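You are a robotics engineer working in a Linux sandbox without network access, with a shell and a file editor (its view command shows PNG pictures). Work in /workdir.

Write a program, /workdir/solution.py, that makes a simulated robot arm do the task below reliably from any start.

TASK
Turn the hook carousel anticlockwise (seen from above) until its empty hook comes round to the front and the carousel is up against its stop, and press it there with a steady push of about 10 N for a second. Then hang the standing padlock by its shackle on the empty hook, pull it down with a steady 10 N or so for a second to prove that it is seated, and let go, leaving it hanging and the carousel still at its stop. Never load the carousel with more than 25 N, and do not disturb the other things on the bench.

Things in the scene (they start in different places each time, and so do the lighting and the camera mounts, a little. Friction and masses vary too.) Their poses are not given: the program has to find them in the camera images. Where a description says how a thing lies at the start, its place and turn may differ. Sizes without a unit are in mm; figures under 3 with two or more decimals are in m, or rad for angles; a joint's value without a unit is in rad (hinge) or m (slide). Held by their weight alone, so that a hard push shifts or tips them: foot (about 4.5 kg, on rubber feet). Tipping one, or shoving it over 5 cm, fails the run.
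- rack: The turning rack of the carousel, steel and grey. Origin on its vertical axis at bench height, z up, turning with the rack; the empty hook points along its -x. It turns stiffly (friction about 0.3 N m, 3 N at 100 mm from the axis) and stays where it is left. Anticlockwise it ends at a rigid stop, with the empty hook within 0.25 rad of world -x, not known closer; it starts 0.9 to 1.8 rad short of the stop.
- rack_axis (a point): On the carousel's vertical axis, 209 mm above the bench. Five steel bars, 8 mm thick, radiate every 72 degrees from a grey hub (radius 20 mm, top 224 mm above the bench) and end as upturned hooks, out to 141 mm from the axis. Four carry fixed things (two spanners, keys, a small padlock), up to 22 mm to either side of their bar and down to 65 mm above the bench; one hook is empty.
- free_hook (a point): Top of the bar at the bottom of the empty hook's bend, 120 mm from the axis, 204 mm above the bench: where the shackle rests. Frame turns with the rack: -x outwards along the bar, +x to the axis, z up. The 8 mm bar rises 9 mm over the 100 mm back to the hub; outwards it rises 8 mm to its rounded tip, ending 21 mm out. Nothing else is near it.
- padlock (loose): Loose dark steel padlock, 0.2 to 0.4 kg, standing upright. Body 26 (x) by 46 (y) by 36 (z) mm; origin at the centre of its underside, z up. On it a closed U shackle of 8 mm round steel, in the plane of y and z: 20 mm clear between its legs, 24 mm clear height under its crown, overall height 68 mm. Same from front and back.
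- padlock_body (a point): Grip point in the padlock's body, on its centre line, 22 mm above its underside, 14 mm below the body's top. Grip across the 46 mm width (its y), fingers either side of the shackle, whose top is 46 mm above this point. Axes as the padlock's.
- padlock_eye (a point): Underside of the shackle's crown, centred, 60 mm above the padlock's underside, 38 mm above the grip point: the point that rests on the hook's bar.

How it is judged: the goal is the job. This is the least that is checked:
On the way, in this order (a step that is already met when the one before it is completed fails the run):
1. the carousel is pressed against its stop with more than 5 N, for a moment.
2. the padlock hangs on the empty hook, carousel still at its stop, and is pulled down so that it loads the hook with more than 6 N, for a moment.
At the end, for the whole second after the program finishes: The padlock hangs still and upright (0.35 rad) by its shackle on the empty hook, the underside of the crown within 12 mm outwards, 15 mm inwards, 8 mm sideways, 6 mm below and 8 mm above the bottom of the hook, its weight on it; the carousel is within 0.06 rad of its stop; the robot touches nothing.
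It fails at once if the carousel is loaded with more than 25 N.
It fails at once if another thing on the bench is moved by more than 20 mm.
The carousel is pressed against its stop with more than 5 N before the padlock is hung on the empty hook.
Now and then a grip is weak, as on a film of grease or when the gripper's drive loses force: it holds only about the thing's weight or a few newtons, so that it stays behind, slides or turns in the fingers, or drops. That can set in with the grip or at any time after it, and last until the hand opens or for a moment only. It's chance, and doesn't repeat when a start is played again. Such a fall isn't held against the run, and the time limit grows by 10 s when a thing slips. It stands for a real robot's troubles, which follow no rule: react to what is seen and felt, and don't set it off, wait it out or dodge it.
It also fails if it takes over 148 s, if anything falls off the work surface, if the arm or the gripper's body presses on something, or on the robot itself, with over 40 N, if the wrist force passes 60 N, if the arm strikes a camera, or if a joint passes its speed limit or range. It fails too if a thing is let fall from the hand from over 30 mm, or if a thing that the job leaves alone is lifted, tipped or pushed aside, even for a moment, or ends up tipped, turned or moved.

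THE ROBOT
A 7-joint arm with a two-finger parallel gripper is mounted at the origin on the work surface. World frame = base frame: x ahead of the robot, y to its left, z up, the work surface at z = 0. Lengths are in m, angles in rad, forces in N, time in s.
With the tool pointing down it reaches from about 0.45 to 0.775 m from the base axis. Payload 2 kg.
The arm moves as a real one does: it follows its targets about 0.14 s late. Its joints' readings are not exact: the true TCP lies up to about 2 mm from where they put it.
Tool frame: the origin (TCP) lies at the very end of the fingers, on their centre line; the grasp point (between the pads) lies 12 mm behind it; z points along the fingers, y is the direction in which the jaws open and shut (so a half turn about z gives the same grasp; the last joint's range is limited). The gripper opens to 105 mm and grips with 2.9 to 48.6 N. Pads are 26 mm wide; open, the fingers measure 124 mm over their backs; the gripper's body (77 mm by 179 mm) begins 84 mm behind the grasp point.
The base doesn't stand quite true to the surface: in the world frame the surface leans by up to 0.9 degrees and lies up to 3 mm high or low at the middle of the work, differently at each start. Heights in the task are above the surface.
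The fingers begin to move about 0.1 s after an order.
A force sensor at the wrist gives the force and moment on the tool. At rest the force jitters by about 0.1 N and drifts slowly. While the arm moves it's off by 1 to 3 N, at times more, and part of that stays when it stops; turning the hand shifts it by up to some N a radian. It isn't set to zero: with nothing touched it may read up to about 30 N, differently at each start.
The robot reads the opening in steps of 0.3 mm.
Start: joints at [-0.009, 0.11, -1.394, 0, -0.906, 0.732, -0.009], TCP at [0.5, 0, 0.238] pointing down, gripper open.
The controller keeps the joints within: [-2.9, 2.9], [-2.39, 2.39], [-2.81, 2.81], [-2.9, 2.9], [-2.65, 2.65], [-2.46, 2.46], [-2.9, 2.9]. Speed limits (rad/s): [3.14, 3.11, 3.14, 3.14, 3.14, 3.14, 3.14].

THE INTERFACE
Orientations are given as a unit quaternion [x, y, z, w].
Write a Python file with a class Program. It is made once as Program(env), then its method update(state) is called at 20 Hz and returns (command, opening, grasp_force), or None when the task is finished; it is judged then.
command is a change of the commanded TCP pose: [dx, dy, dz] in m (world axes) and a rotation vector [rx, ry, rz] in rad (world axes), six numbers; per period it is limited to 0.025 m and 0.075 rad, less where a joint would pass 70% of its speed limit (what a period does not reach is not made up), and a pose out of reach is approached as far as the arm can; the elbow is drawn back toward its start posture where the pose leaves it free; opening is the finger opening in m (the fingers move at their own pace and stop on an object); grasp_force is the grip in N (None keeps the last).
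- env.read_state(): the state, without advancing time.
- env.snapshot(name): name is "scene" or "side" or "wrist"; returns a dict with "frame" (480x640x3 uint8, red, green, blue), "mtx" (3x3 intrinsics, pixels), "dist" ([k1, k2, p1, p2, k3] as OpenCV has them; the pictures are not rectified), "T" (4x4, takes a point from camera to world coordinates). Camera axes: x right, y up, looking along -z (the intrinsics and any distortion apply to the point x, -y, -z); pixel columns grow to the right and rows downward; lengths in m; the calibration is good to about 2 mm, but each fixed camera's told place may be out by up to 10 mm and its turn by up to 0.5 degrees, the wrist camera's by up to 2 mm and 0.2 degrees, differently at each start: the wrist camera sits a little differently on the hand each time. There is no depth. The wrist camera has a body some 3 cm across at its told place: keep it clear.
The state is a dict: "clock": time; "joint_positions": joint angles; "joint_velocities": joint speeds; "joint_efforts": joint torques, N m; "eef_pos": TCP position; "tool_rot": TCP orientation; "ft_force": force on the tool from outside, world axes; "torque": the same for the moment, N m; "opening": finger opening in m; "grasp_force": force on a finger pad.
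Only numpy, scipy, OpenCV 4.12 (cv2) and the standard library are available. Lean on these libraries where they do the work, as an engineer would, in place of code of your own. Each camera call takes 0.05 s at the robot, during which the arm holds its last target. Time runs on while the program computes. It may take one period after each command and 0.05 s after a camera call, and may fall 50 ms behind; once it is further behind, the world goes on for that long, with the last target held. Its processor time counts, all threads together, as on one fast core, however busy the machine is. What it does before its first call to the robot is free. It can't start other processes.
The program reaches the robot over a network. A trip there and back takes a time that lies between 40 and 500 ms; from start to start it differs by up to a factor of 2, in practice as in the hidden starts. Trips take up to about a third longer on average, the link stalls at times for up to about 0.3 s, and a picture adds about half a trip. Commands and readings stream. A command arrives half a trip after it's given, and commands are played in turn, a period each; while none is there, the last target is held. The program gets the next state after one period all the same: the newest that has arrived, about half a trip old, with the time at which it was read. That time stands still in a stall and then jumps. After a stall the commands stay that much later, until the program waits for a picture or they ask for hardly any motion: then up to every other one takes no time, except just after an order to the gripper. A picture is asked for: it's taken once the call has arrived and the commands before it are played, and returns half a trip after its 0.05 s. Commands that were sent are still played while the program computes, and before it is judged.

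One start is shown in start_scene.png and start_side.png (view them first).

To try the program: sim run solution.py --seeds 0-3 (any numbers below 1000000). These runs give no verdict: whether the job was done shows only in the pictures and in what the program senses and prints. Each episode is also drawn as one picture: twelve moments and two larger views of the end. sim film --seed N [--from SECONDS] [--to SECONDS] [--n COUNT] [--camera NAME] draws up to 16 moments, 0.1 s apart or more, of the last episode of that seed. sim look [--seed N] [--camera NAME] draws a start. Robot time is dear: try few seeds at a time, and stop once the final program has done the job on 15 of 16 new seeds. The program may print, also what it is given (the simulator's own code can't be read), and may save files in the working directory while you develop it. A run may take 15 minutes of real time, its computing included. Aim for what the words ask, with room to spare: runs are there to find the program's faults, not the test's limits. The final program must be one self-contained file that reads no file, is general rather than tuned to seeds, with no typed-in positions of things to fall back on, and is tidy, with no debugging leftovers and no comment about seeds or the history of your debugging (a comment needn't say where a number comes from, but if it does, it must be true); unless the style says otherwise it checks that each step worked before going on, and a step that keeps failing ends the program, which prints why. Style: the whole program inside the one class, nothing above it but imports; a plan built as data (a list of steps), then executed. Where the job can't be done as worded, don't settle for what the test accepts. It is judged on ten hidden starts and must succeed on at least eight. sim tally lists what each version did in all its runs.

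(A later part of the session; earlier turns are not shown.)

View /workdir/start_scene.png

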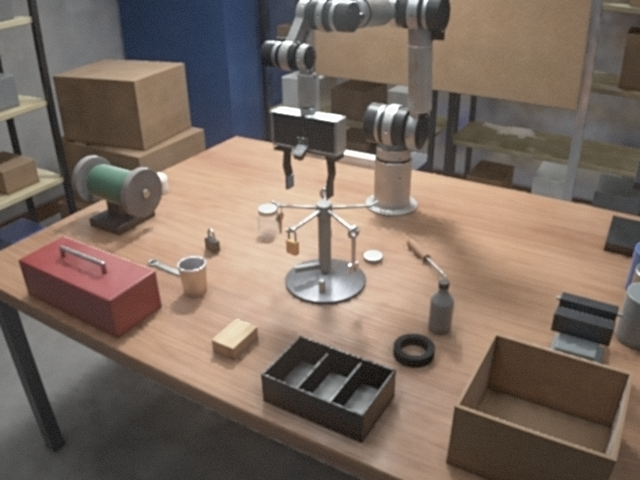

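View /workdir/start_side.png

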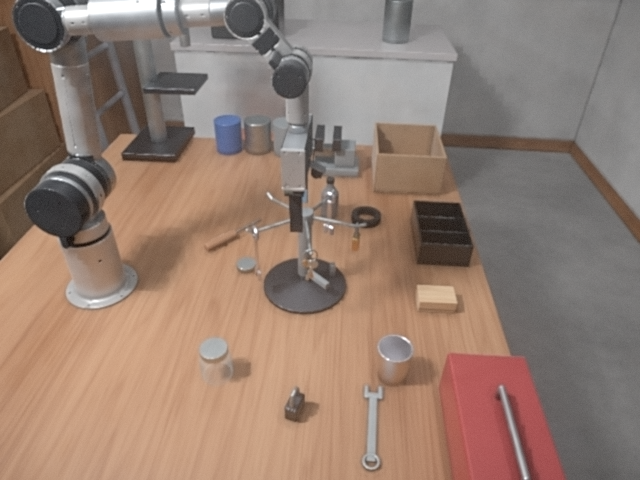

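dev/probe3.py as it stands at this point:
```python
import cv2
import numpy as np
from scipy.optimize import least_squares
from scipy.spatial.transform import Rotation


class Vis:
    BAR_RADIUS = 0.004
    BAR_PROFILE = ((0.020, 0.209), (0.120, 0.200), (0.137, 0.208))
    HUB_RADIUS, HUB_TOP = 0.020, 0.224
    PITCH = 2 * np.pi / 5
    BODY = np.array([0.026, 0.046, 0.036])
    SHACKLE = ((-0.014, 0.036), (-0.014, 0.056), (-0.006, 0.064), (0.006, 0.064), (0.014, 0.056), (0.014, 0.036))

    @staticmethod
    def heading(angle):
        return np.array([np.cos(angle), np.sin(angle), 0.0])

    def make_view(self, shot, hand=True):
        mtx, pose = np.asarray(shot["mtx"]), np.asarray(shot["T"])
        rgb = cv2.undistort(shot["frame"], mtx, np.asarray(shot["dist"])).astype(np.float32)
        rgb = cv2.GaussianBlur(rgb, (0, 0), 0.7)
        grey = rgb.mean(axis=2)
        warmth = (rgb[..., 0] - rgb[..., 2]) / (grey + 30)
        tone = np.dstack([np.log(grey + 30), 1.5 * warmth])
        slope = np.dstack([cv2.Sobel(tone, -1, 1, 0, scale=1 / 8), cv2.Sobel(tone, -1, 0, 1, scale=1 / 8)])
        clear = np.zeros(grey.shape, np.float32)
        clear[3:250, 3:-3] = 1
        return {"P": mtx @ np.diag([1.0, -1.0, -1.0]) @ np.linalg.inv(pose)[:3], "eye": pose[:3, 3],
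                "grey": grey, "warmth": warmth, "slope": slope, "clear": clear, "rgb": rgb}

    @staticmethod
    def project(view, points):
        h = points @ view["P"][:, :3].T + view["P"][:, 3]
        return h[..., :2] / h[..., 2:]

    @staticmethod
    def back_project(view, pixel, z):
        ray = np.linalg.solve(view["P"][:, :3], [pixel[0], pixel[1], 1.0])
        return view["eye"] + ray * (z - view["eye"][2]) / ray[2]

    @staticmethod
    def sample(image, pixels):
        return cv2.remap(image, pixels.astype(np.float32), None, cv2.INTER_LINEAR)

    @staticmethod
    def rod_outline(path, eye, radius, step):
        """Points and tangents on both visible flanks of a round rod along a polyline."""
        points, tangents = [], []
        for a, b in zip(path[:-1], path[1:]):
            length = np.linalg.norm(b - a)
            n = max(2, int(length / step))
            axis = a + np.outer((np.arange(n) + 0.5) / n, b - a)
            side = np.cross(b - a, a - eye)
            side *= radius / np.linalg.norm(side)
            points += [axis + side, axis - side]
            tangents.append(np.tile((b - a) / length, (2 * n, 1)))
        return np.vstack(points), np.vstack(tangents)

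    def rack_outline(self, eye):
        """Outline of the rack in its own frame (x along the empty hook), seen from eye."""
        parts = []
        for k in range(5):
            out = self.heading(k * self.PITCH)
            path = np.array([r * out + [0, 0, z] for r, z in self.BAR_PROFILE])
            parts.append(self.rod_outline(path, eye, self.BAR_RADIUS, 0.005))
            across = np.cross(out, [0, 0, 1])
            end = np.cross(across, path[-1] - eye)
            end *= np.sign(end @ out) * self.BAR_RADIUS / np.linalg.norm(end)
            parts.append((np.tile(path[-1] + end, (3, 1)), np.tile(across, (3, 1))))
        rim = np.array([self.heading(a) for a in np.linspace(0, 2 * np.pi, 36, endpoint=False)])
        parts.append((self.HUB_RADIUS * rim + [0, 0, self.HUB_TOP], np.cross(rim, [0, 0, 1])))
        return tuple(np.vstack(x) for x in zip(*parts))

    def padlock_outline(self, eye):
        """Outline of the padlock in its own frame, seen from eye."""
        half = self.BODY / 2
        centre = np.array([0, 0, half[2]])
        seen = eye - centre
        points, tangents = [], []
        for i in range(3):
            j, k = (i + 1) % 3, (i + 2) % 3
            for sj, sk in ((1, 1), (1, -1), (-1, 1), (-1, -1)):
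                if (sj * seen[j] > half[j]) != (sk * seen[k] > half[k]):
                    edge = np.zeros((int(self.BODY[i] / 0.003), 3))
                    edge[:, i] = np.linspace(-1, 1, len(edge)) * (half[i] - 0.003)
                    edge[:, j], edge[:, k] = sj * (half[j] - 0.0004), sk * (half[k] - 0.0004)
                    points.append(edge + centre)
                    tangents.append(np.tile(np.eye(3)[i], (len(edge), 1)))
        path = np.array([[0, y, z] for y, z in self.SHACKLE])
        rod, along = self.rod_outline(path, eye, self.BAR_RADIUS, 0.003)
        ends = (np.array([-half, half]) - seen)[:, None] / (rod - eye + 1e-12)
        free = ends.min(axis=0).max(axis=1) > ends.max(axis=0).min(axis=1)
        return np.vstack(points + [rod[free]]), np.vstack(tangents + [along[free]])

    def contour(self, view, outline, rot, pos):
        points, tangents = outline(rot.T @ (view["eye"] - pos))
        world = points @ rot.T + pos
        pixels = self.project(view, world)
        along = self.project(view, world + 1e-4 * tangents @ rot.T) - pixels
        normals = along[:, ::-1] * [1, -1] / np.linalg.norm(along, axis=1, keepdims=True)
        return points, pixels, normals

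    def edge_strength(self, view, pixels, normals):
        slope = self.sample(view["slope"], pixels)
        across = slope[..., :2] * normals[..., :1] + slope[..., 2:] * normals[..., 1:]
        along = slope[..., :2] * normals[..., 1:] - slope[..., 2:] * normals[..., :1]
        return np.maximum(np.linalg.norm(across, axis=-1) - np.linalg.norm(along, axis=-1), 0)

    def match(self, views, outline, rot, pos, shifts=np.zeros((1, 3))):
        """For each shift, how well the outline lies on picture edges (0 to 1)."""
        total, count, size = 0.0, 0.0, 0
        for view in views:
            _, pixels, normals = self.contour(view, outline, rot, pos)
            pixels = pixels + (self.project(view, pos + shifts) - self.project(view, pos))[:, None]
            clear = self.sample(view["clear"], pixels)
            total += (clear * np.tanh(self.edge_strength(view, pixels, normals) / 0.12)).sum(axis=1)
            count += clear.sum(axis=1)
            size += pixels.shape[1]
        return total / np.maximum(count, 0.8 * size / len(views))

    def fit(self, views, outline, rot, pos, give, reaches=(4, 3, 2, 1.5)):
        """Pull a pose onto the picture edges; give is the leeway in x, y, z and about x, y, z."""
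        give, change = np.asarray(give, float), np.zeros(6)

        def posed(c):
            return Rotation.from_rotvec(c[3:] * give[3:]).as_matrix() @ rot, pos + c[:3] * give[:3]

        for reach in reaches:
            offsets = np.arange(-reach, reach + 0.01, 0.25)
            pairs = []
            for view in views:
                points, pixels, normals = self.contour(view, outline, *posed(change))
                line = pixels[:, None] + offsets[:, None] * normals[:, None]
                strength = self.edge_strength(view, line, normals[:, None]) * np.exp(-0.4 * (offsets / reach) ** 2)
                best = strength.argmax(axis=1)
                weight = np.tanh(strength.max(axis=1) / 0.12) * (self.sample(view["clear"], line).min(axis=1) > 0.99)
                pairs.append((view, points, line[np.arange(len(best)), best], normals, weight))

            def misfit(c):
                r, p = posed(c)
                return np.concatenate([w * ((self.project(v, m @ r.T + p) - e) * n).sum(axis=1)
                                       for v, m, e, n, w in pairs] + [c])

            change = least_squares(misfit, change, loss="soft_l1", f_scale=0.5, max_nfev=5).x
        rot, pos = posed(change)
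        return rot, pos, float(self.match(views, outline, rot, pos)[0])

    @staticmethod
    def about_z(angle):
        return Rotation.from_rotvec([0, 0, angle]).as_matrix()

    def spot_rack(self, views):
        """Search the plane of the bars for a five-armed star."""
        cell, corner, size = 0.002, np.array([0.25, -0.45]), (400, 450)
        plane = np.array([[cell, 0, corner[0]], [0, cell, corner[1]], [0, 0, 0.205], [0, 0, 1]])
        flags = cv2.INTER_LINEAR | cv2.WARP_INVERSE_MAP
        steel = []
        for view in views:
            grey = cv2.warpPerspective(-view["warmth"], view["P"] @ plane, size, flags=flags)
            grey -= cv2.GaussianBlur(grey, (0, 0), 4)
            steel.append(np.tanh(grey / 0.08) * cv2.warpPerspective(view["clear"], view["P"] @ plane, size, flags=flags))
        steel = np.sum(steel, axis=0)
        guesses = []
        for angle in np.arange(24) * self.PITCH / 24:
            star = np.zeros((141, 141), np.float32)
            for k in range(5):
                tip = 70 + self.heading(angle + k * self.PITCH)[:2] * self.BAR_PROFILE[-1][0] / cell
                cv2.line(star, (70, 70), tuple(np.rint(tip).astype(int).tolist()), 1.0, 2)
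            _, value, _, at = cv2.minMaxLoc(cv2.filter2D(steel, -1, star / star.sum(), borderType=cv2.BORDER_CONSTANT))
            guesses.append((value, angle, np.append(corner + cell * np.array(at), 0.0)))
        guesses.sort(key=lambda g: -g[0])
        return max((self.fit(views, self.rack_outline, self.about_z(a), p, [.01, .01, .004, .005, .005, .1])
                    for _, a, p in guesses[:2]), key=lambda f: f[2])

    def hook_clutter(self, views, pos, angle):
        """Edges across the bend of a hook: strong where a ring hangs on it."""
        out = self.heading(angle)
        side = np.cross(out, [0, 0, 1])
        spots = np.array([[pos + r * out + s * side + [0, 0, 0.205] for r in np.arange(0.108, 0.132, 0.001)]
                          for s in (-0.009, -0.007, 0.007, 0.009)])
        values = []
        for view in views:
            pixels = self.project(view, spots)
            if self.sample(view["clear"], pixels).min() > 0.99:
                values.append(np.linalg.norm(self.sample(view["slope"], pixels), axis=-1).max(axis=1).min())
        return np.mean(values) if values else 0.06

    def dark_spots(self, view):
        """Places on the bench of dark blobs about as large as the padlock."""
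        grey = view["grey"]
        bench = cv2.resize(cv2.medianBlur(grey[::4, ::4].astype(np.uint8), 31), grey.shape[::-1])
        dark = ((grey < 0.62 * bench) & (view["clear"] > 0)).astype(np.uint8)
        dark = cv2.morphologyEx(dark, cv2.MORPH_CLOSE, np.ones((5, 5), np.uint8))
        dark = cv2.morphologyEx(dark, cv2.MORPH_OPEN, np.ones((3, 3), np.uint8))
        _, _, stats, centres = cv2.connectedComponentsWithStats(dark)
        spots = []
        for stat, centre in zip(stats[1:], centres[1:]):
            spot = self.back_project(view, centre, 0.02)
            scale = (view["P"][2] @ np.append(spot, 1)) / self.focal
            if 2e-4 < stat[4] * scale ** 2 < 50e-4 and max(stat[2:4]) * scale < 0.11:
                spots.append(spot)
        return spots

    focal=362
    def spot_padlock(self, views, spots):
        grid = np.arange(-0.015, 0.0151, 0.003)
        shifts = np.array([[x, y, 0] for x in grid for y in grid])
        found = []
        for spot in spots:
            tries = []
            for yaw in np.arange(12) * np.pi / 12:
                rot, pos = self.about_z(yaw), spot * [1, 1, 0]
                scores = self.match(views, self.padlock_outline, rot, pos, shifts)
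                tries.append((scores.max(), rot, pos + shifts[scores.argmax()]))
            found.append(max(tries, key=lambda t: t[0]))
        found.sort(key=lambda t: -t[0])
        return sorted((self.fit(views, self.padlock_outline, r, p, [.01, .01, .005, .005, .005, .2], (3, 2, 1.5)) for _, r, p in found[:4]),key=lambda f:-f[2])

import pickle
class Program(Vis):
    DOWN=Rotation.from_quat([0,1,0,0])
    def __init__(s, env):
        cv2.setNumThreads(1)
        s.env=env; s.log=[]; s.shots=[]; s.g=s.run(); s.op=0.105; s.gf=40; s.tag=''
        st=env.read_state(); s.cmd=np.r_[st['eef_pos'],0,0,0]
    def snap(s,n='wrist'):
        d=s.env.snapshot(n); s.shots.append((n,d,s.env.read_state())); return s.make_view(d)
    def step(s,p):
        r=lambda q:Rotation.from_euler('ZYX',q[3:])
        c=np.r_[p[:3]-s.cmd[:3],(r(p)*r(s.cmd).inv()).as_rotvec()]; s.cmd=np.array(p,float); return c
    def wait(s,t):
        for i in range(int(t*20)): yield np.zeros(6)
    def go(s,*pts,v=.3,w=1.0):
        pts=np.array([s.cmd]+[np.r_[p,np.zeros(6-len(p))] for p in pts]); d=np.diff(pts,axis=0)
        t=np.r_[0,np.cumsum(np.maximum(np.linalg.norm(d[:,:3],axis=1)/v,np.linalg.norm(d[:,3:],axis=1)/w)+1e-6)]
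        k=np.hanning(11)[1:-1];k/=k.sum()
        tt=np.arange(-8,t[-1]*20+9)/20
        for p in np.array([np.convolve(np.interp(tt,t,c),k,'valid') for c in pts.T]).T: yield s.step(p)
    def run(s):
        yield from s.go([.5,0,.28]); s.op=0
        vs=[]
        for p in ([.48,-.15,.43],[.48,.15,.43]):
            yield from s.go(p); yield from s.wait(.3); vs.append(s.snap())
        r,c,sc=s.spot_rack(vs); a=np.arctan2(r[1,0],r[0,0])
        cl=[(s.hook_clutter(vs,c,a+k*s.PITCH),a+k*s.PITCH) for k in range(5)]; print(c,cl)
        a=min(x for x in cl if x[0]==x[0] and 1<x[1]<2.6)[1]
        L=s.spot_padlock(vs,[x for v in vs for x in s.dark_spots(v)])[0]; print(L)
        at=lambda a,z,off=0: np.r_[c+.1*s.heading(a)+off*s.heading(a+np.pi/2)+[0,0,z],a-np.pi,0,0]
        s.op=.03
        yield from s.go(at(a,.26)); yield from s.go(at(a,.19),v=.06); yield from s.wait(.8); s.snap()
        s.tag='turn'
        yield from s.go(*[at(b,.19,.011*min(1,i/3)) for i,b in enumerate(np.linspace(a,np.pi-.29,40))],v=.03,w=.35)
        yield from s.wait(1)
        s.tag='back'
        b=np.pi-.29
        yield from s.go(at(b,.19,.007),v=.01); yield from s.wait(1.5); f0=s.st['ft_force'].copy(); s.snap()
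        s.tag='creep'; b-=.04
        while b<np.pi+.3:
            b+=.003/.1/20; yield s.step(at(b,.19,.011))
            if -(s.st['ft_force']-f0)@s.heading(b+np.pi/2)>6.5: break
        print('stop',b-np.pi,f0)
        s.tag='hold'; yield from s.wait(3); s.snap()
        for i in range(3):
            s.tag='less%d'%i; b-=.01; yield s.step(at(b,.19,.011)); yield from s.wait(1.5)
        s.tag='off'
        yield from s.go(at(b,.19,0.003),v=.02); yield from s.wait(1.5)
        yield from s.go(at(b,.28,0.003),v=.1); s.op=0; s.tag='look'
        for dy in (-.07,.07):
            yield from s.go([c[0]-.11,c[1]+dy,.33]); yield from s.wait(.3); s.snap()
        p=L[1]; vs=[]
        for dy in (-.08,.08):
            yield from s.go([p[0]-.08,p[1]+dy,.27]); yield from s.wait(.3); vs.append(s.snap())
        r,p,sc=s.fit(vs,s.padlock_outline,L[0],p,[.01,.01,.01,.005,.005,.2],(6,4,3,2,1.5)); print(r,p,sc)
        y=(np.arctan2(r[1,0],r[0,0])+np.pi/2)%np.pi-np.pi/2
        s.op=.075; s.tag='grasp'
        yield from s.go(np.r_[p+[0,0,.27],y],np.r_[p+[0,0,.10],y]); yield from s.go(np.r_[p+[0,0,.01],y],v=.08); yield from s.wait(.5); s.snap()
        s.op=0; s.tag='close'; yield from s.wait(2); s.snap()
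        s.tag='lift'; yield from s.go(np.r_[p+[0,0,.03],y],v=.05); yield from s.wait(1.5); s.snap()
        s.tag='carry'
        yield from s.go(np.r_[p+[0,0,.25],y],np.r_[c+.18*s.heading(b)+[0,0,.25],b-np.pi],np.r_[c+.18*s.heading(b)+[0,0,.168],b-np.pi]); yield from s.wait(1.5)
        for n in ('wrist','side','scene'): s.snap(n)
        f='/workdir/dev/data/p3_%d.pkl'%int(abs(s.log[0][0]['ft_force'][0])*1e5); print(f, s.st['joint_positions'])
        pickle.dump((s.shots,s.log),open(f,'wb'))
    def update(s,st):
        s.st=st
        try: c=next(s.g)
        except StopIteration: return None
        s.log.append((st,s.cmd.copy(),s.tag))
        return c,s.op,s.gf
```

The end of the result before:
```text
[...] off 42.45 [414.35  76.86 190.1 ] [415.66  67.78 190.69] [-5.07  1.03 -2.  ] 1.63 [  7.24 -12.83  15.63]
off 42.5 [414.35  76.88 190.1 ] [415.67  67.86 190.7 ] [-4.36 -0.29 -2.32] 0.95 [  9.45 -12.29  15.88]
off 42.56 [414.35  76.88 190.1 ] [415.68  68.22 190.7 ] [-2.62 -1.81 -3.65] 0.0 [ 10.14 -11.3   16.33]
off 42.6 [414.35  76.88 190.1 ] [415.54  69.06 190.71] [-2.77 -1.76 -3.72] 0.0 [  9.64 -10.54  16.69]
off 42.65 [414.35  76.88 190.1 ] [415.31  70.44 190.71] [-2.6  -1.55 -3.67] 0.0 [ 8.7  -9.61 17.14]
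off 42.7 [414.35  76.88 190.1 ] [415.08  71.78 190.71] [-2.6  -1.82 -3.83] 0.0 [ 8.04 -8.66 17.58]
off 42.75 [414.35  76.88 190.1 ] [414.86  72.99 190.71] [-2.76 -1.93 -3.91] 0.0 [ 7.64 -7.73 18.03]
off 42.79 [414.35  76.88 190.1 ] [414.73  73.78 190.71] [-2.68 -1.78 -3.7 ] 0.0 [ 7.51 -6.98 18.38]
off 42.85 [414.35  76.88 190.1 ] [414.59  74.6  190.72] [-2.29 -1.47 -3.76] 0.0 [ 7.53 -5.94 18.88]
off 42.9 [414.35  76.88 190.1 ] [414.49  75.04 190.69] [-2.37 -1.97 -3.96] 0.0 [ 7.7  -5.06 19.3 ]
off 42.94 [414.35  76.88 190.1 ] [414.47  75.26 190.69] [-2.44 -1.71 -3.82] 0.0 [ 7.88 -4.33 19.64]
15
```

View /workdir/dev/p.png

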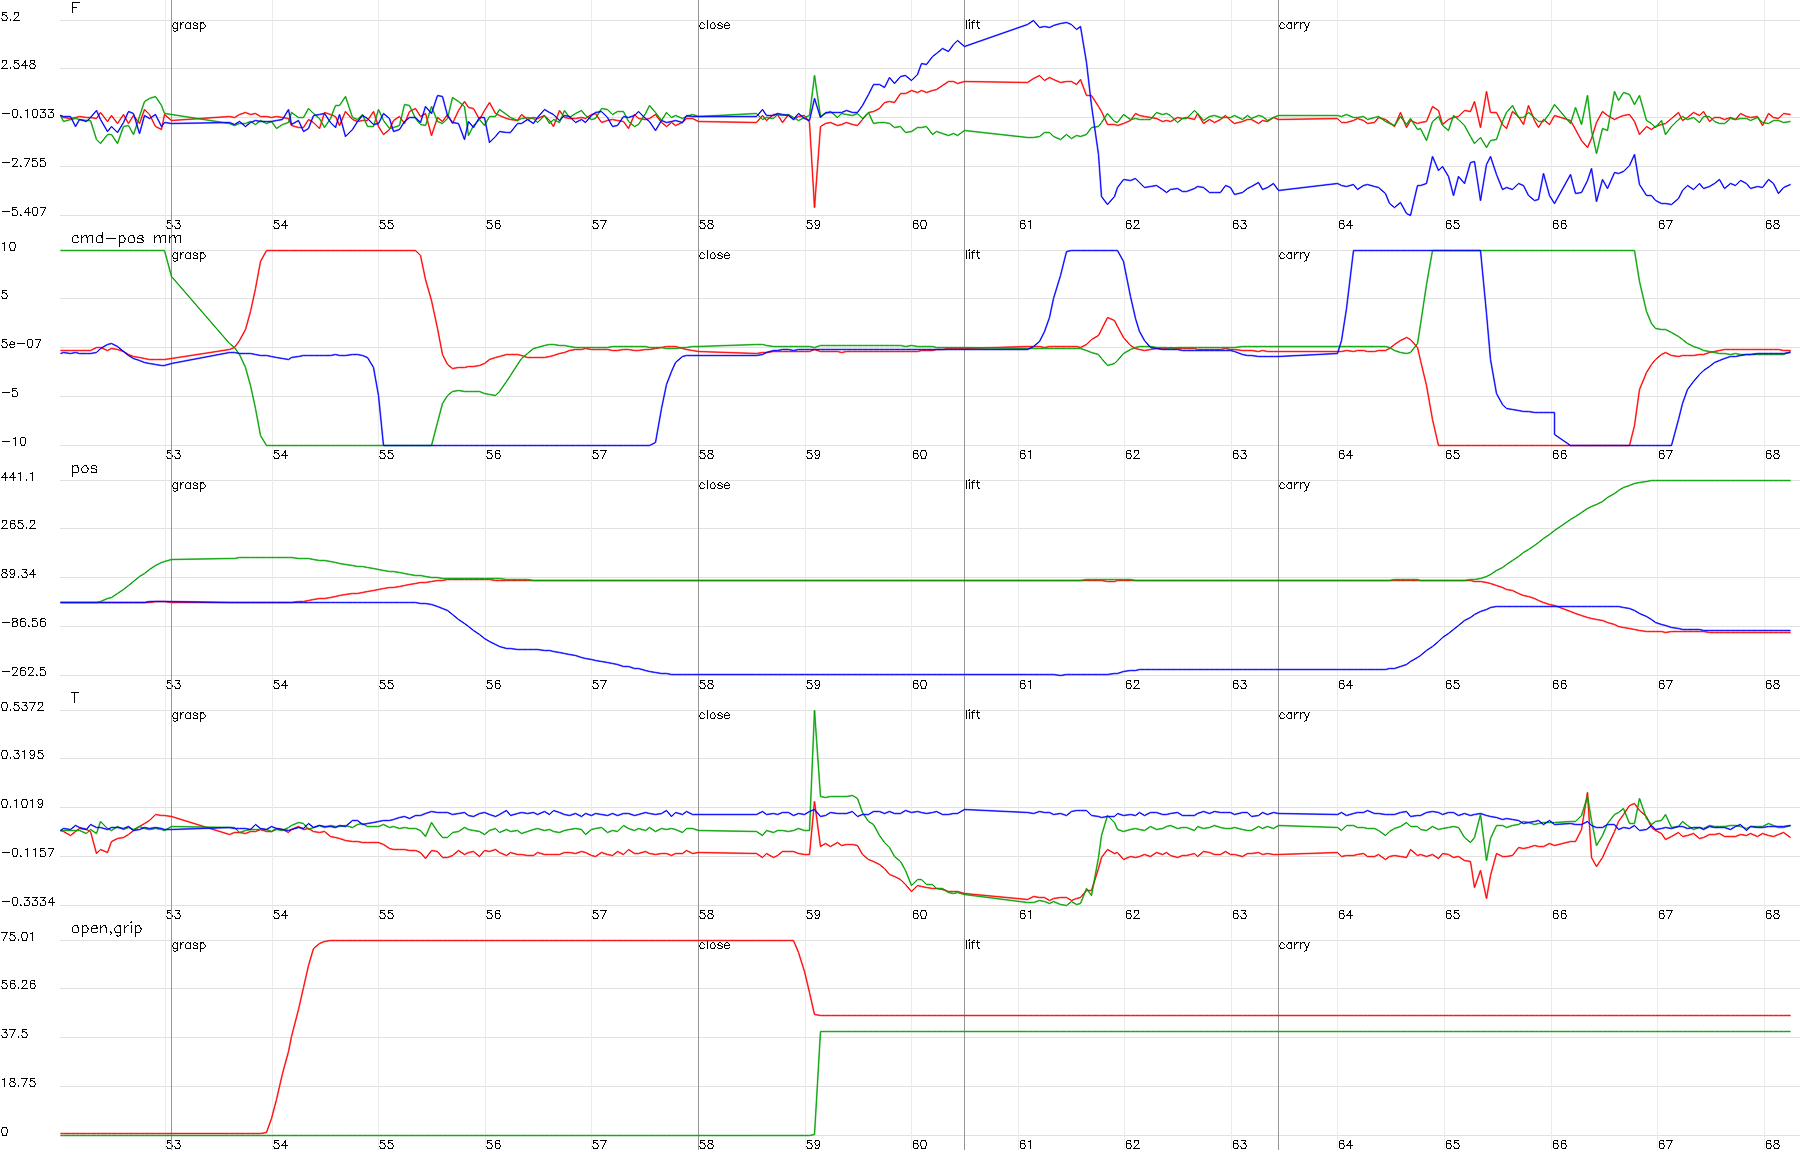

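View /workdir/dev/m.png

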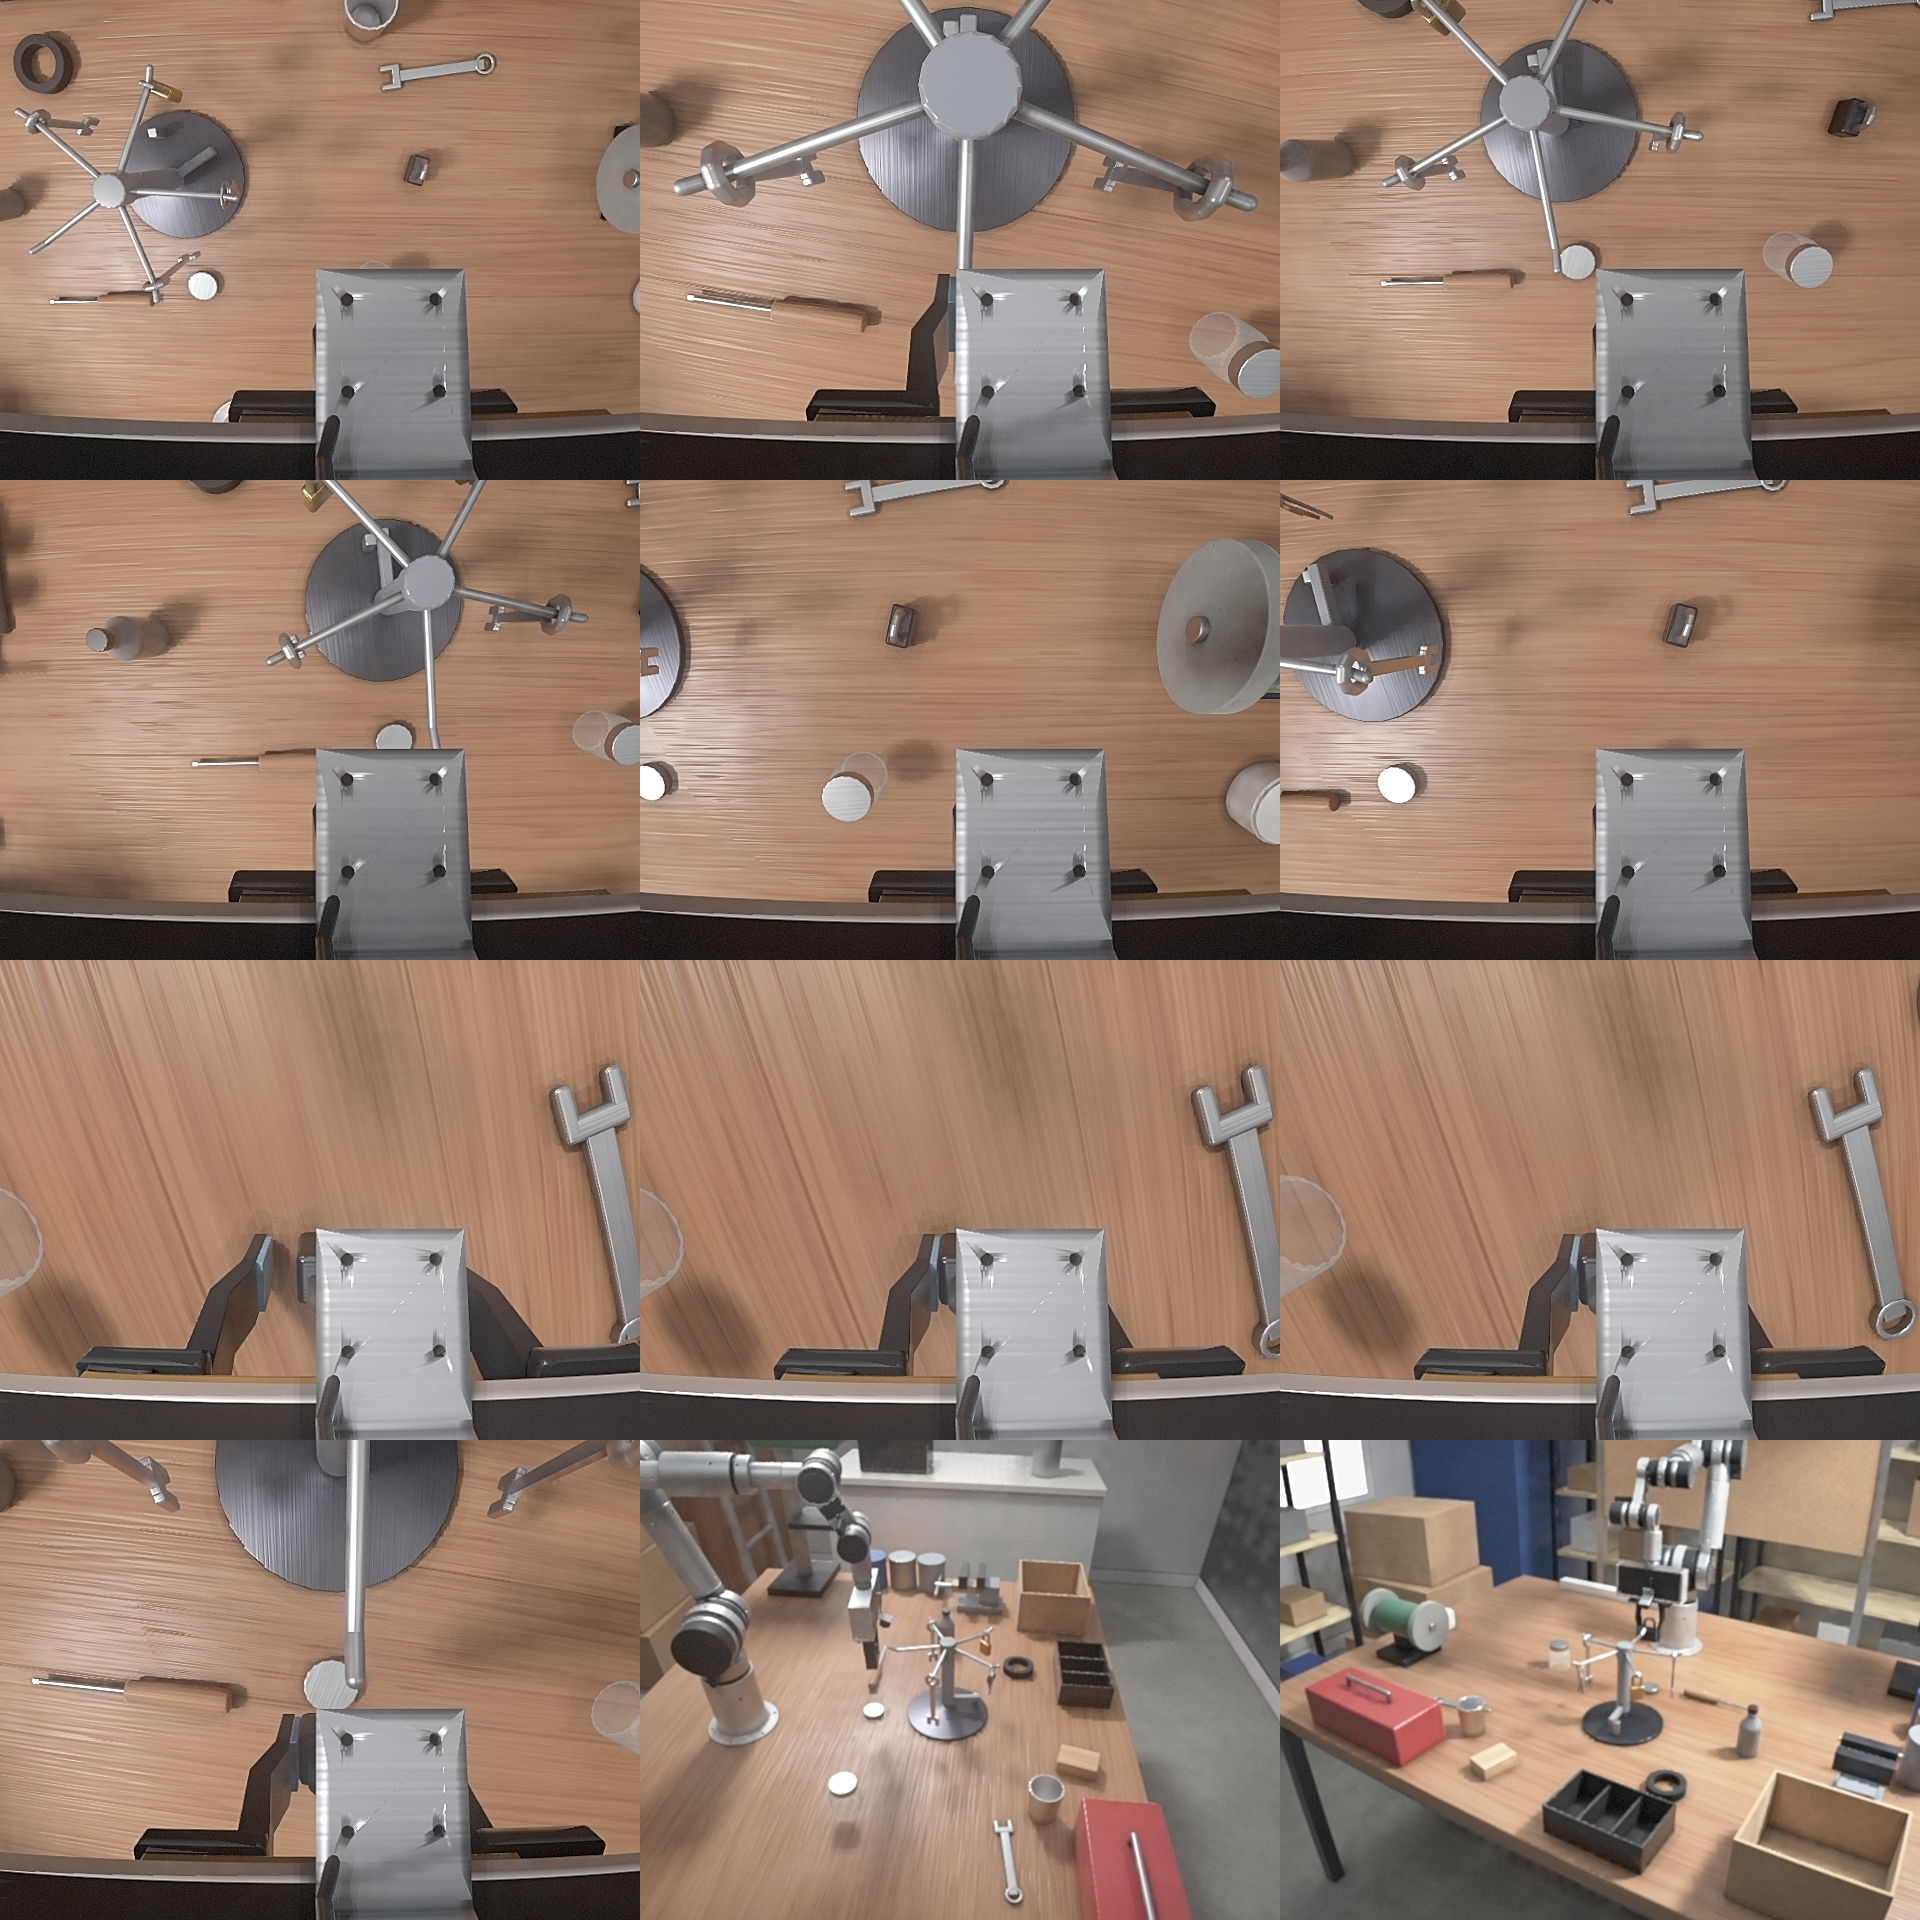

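```bash
cd /workdir; python3 - <<'E'
s=open('dev/probe3.py').read()
a=s.index("        s.tag='back'"); b=s.index("        s.tag='off'")
s=s[:a]+'''        s.tag='creep'; b=np.pi-.29; s.gf=5
        while b<np.pi+.4:
            b+=(.02 if b<np.pi+.1 else .004)/.1/20; yield s.step(at(b,.19,.011))
            if s.st['grasp_force']>6.5 or s.st['opening']>.036: break
        print('stop',b-np.pi)
        s.tag='hold'; yield from s.wait(2)
        for g in (4,3,5,6):
            s.gf=g; s.tag='g%d'%g; yield from s.wait(1)
        s.tag='open'; s.op=.05; s.gf=5; yield from s.wait(1.5)
        s.tag='shut'; s.op=.0; yield from s.wait(2)
        for g in (6,4,5):
            s.gf=g; s.tag='g%d'%g; yield from s.wait(1)
        s.op=.05; s.gf=40; yield from s.wait(.5)
'''+s[b:]
s=s.replace('''yield from s.go([c[0]-.11,c[1]+dy,.33]); yield from s.wait(.3); s.snap()''','''yield from s.go([c[0]-.14,c[1]+dy,.31]); yield from s.wait(.3); vs.append(s.snap())
        r,c,sc=s.fit(vs[2:],s.rack_outline,s.about_z(np.pi+.16),c,[.01,.01,.004,.005,.005,.1],(8,5,3,2,1.5)); b=np.arctan2(r[1,0],r[0,0])%(2*np.pi); print(c,b-np.pi,sc)''')
s=s.replace('''        for n in ('wrist','side','scene'): s.snap(n)
''','''        for n in ('wrist','side','scene'): s.snap(n)
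        h=lambda r,z: np.r_[c+r*s.heading(b)+[0,0,z],b-np.pi]
        s.tag='thread'; yield from s.go(h(.12,.168),v=.02); yield from s.wait(1); f0=s.st['ft_force'].copy()
        s.tag='down'; s.gf=8; yield from s.go(h(.12,.160),v=.02)
        z=.16
        while z>.144 and s.st['ft_force'][2]-f0[2]<14:
            z-=.0001; yield s.step(np.r_[h(.12,z),0,0])
        print('z',z)
        s.tag='pull'; yield from s.wait(2)
        for g in (6,5,4,3):
            s.gf=g; s.tag='g%d'%g
            for i in range(20): z-=.00005; yield s.step(np.r_[h(.12,z),0,0])
        s.op=.075; s.tag='rel'; yield from s.wait(1.5); s.snap()
        yield from s.go(h(.19,z),h(.19,.25),v=.1); yield from s.wait(.5)
        for n in ('wrist','side','scene'): s.snap(n)
''').replace('p3_','p4_')
open('dev/probe4.py','w').write(s)
E
sim run dev/probe4.py --seeds 9; python3 dev/plot.py dev/data/p4_*.pkl 12 38; cp dev/p.png dev/p0.png;  python3 dev/plot.py dev/data/p4_*.pkl 60 100
```

View /workdir/dev/p0.png

View /workdir/dev/p.png

```text
seed 9: ran (78.28 s, 0.64 s of it while the program computed)
  peaks (forces smoothed over 0.04 s; joint_speed as a share of its limit): {'wrist_N': 19.23, 'joint_speed': 0.49}
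  printed:
    [5.13012437e-01 9.34577560e-02 1.00577127e-04] [(np.float32(0.13608378), np.float64(0.8568931045249444)), (0.06, np.float64(2.113530165960862)), (0.06, np.float64(3.370167227396779)), (np.float32(0.14955899), np.float64(4.626804288832696)), (np.float32(0.12079653), np.float64(5.883441350268614))]
    (array([[ 2.11395549e-01, -9.77400116e-01, -9.67068160e-04],
           [ 9.77393003e-01,  2.11389904e-01,  4.15052448e-03],
           [-3.85229466e-03, -1.82260805e-03,  9.99990919e-01]]), array([ 0.52238523, -0.29148744,  0.00587667]), 0.5825312993425775)
    stop 0.20399999999998109
    [0.51305316 0.08953644 0.00146773] 0.17017608442610355 0.30550769114292203
    [[ 2.46702725e-01 -9.69090703e-01 -9.87135716e-04]
     [ 9.69080005e-01  2.46694847e-01  5.05934461e-03]
     [-4.65944253e-03 -2.20476758e-03  9.99986714e-01]] [ 0.52185968 -0.29106115 -0.004059  ] 0.5258032051507521
    z 0.16
    /workdir/dev/data/p4_253618.pkl [ 1.60369154e-01 -3.42271196e-01 -1.74934030e+00 -6.69903758e-05
     -1.07681498e+00  6.58007191e-01 -9.69039734e-03]
seed 9 drawn, picture: /workdir/pics/film_11_9.png
1 run
```

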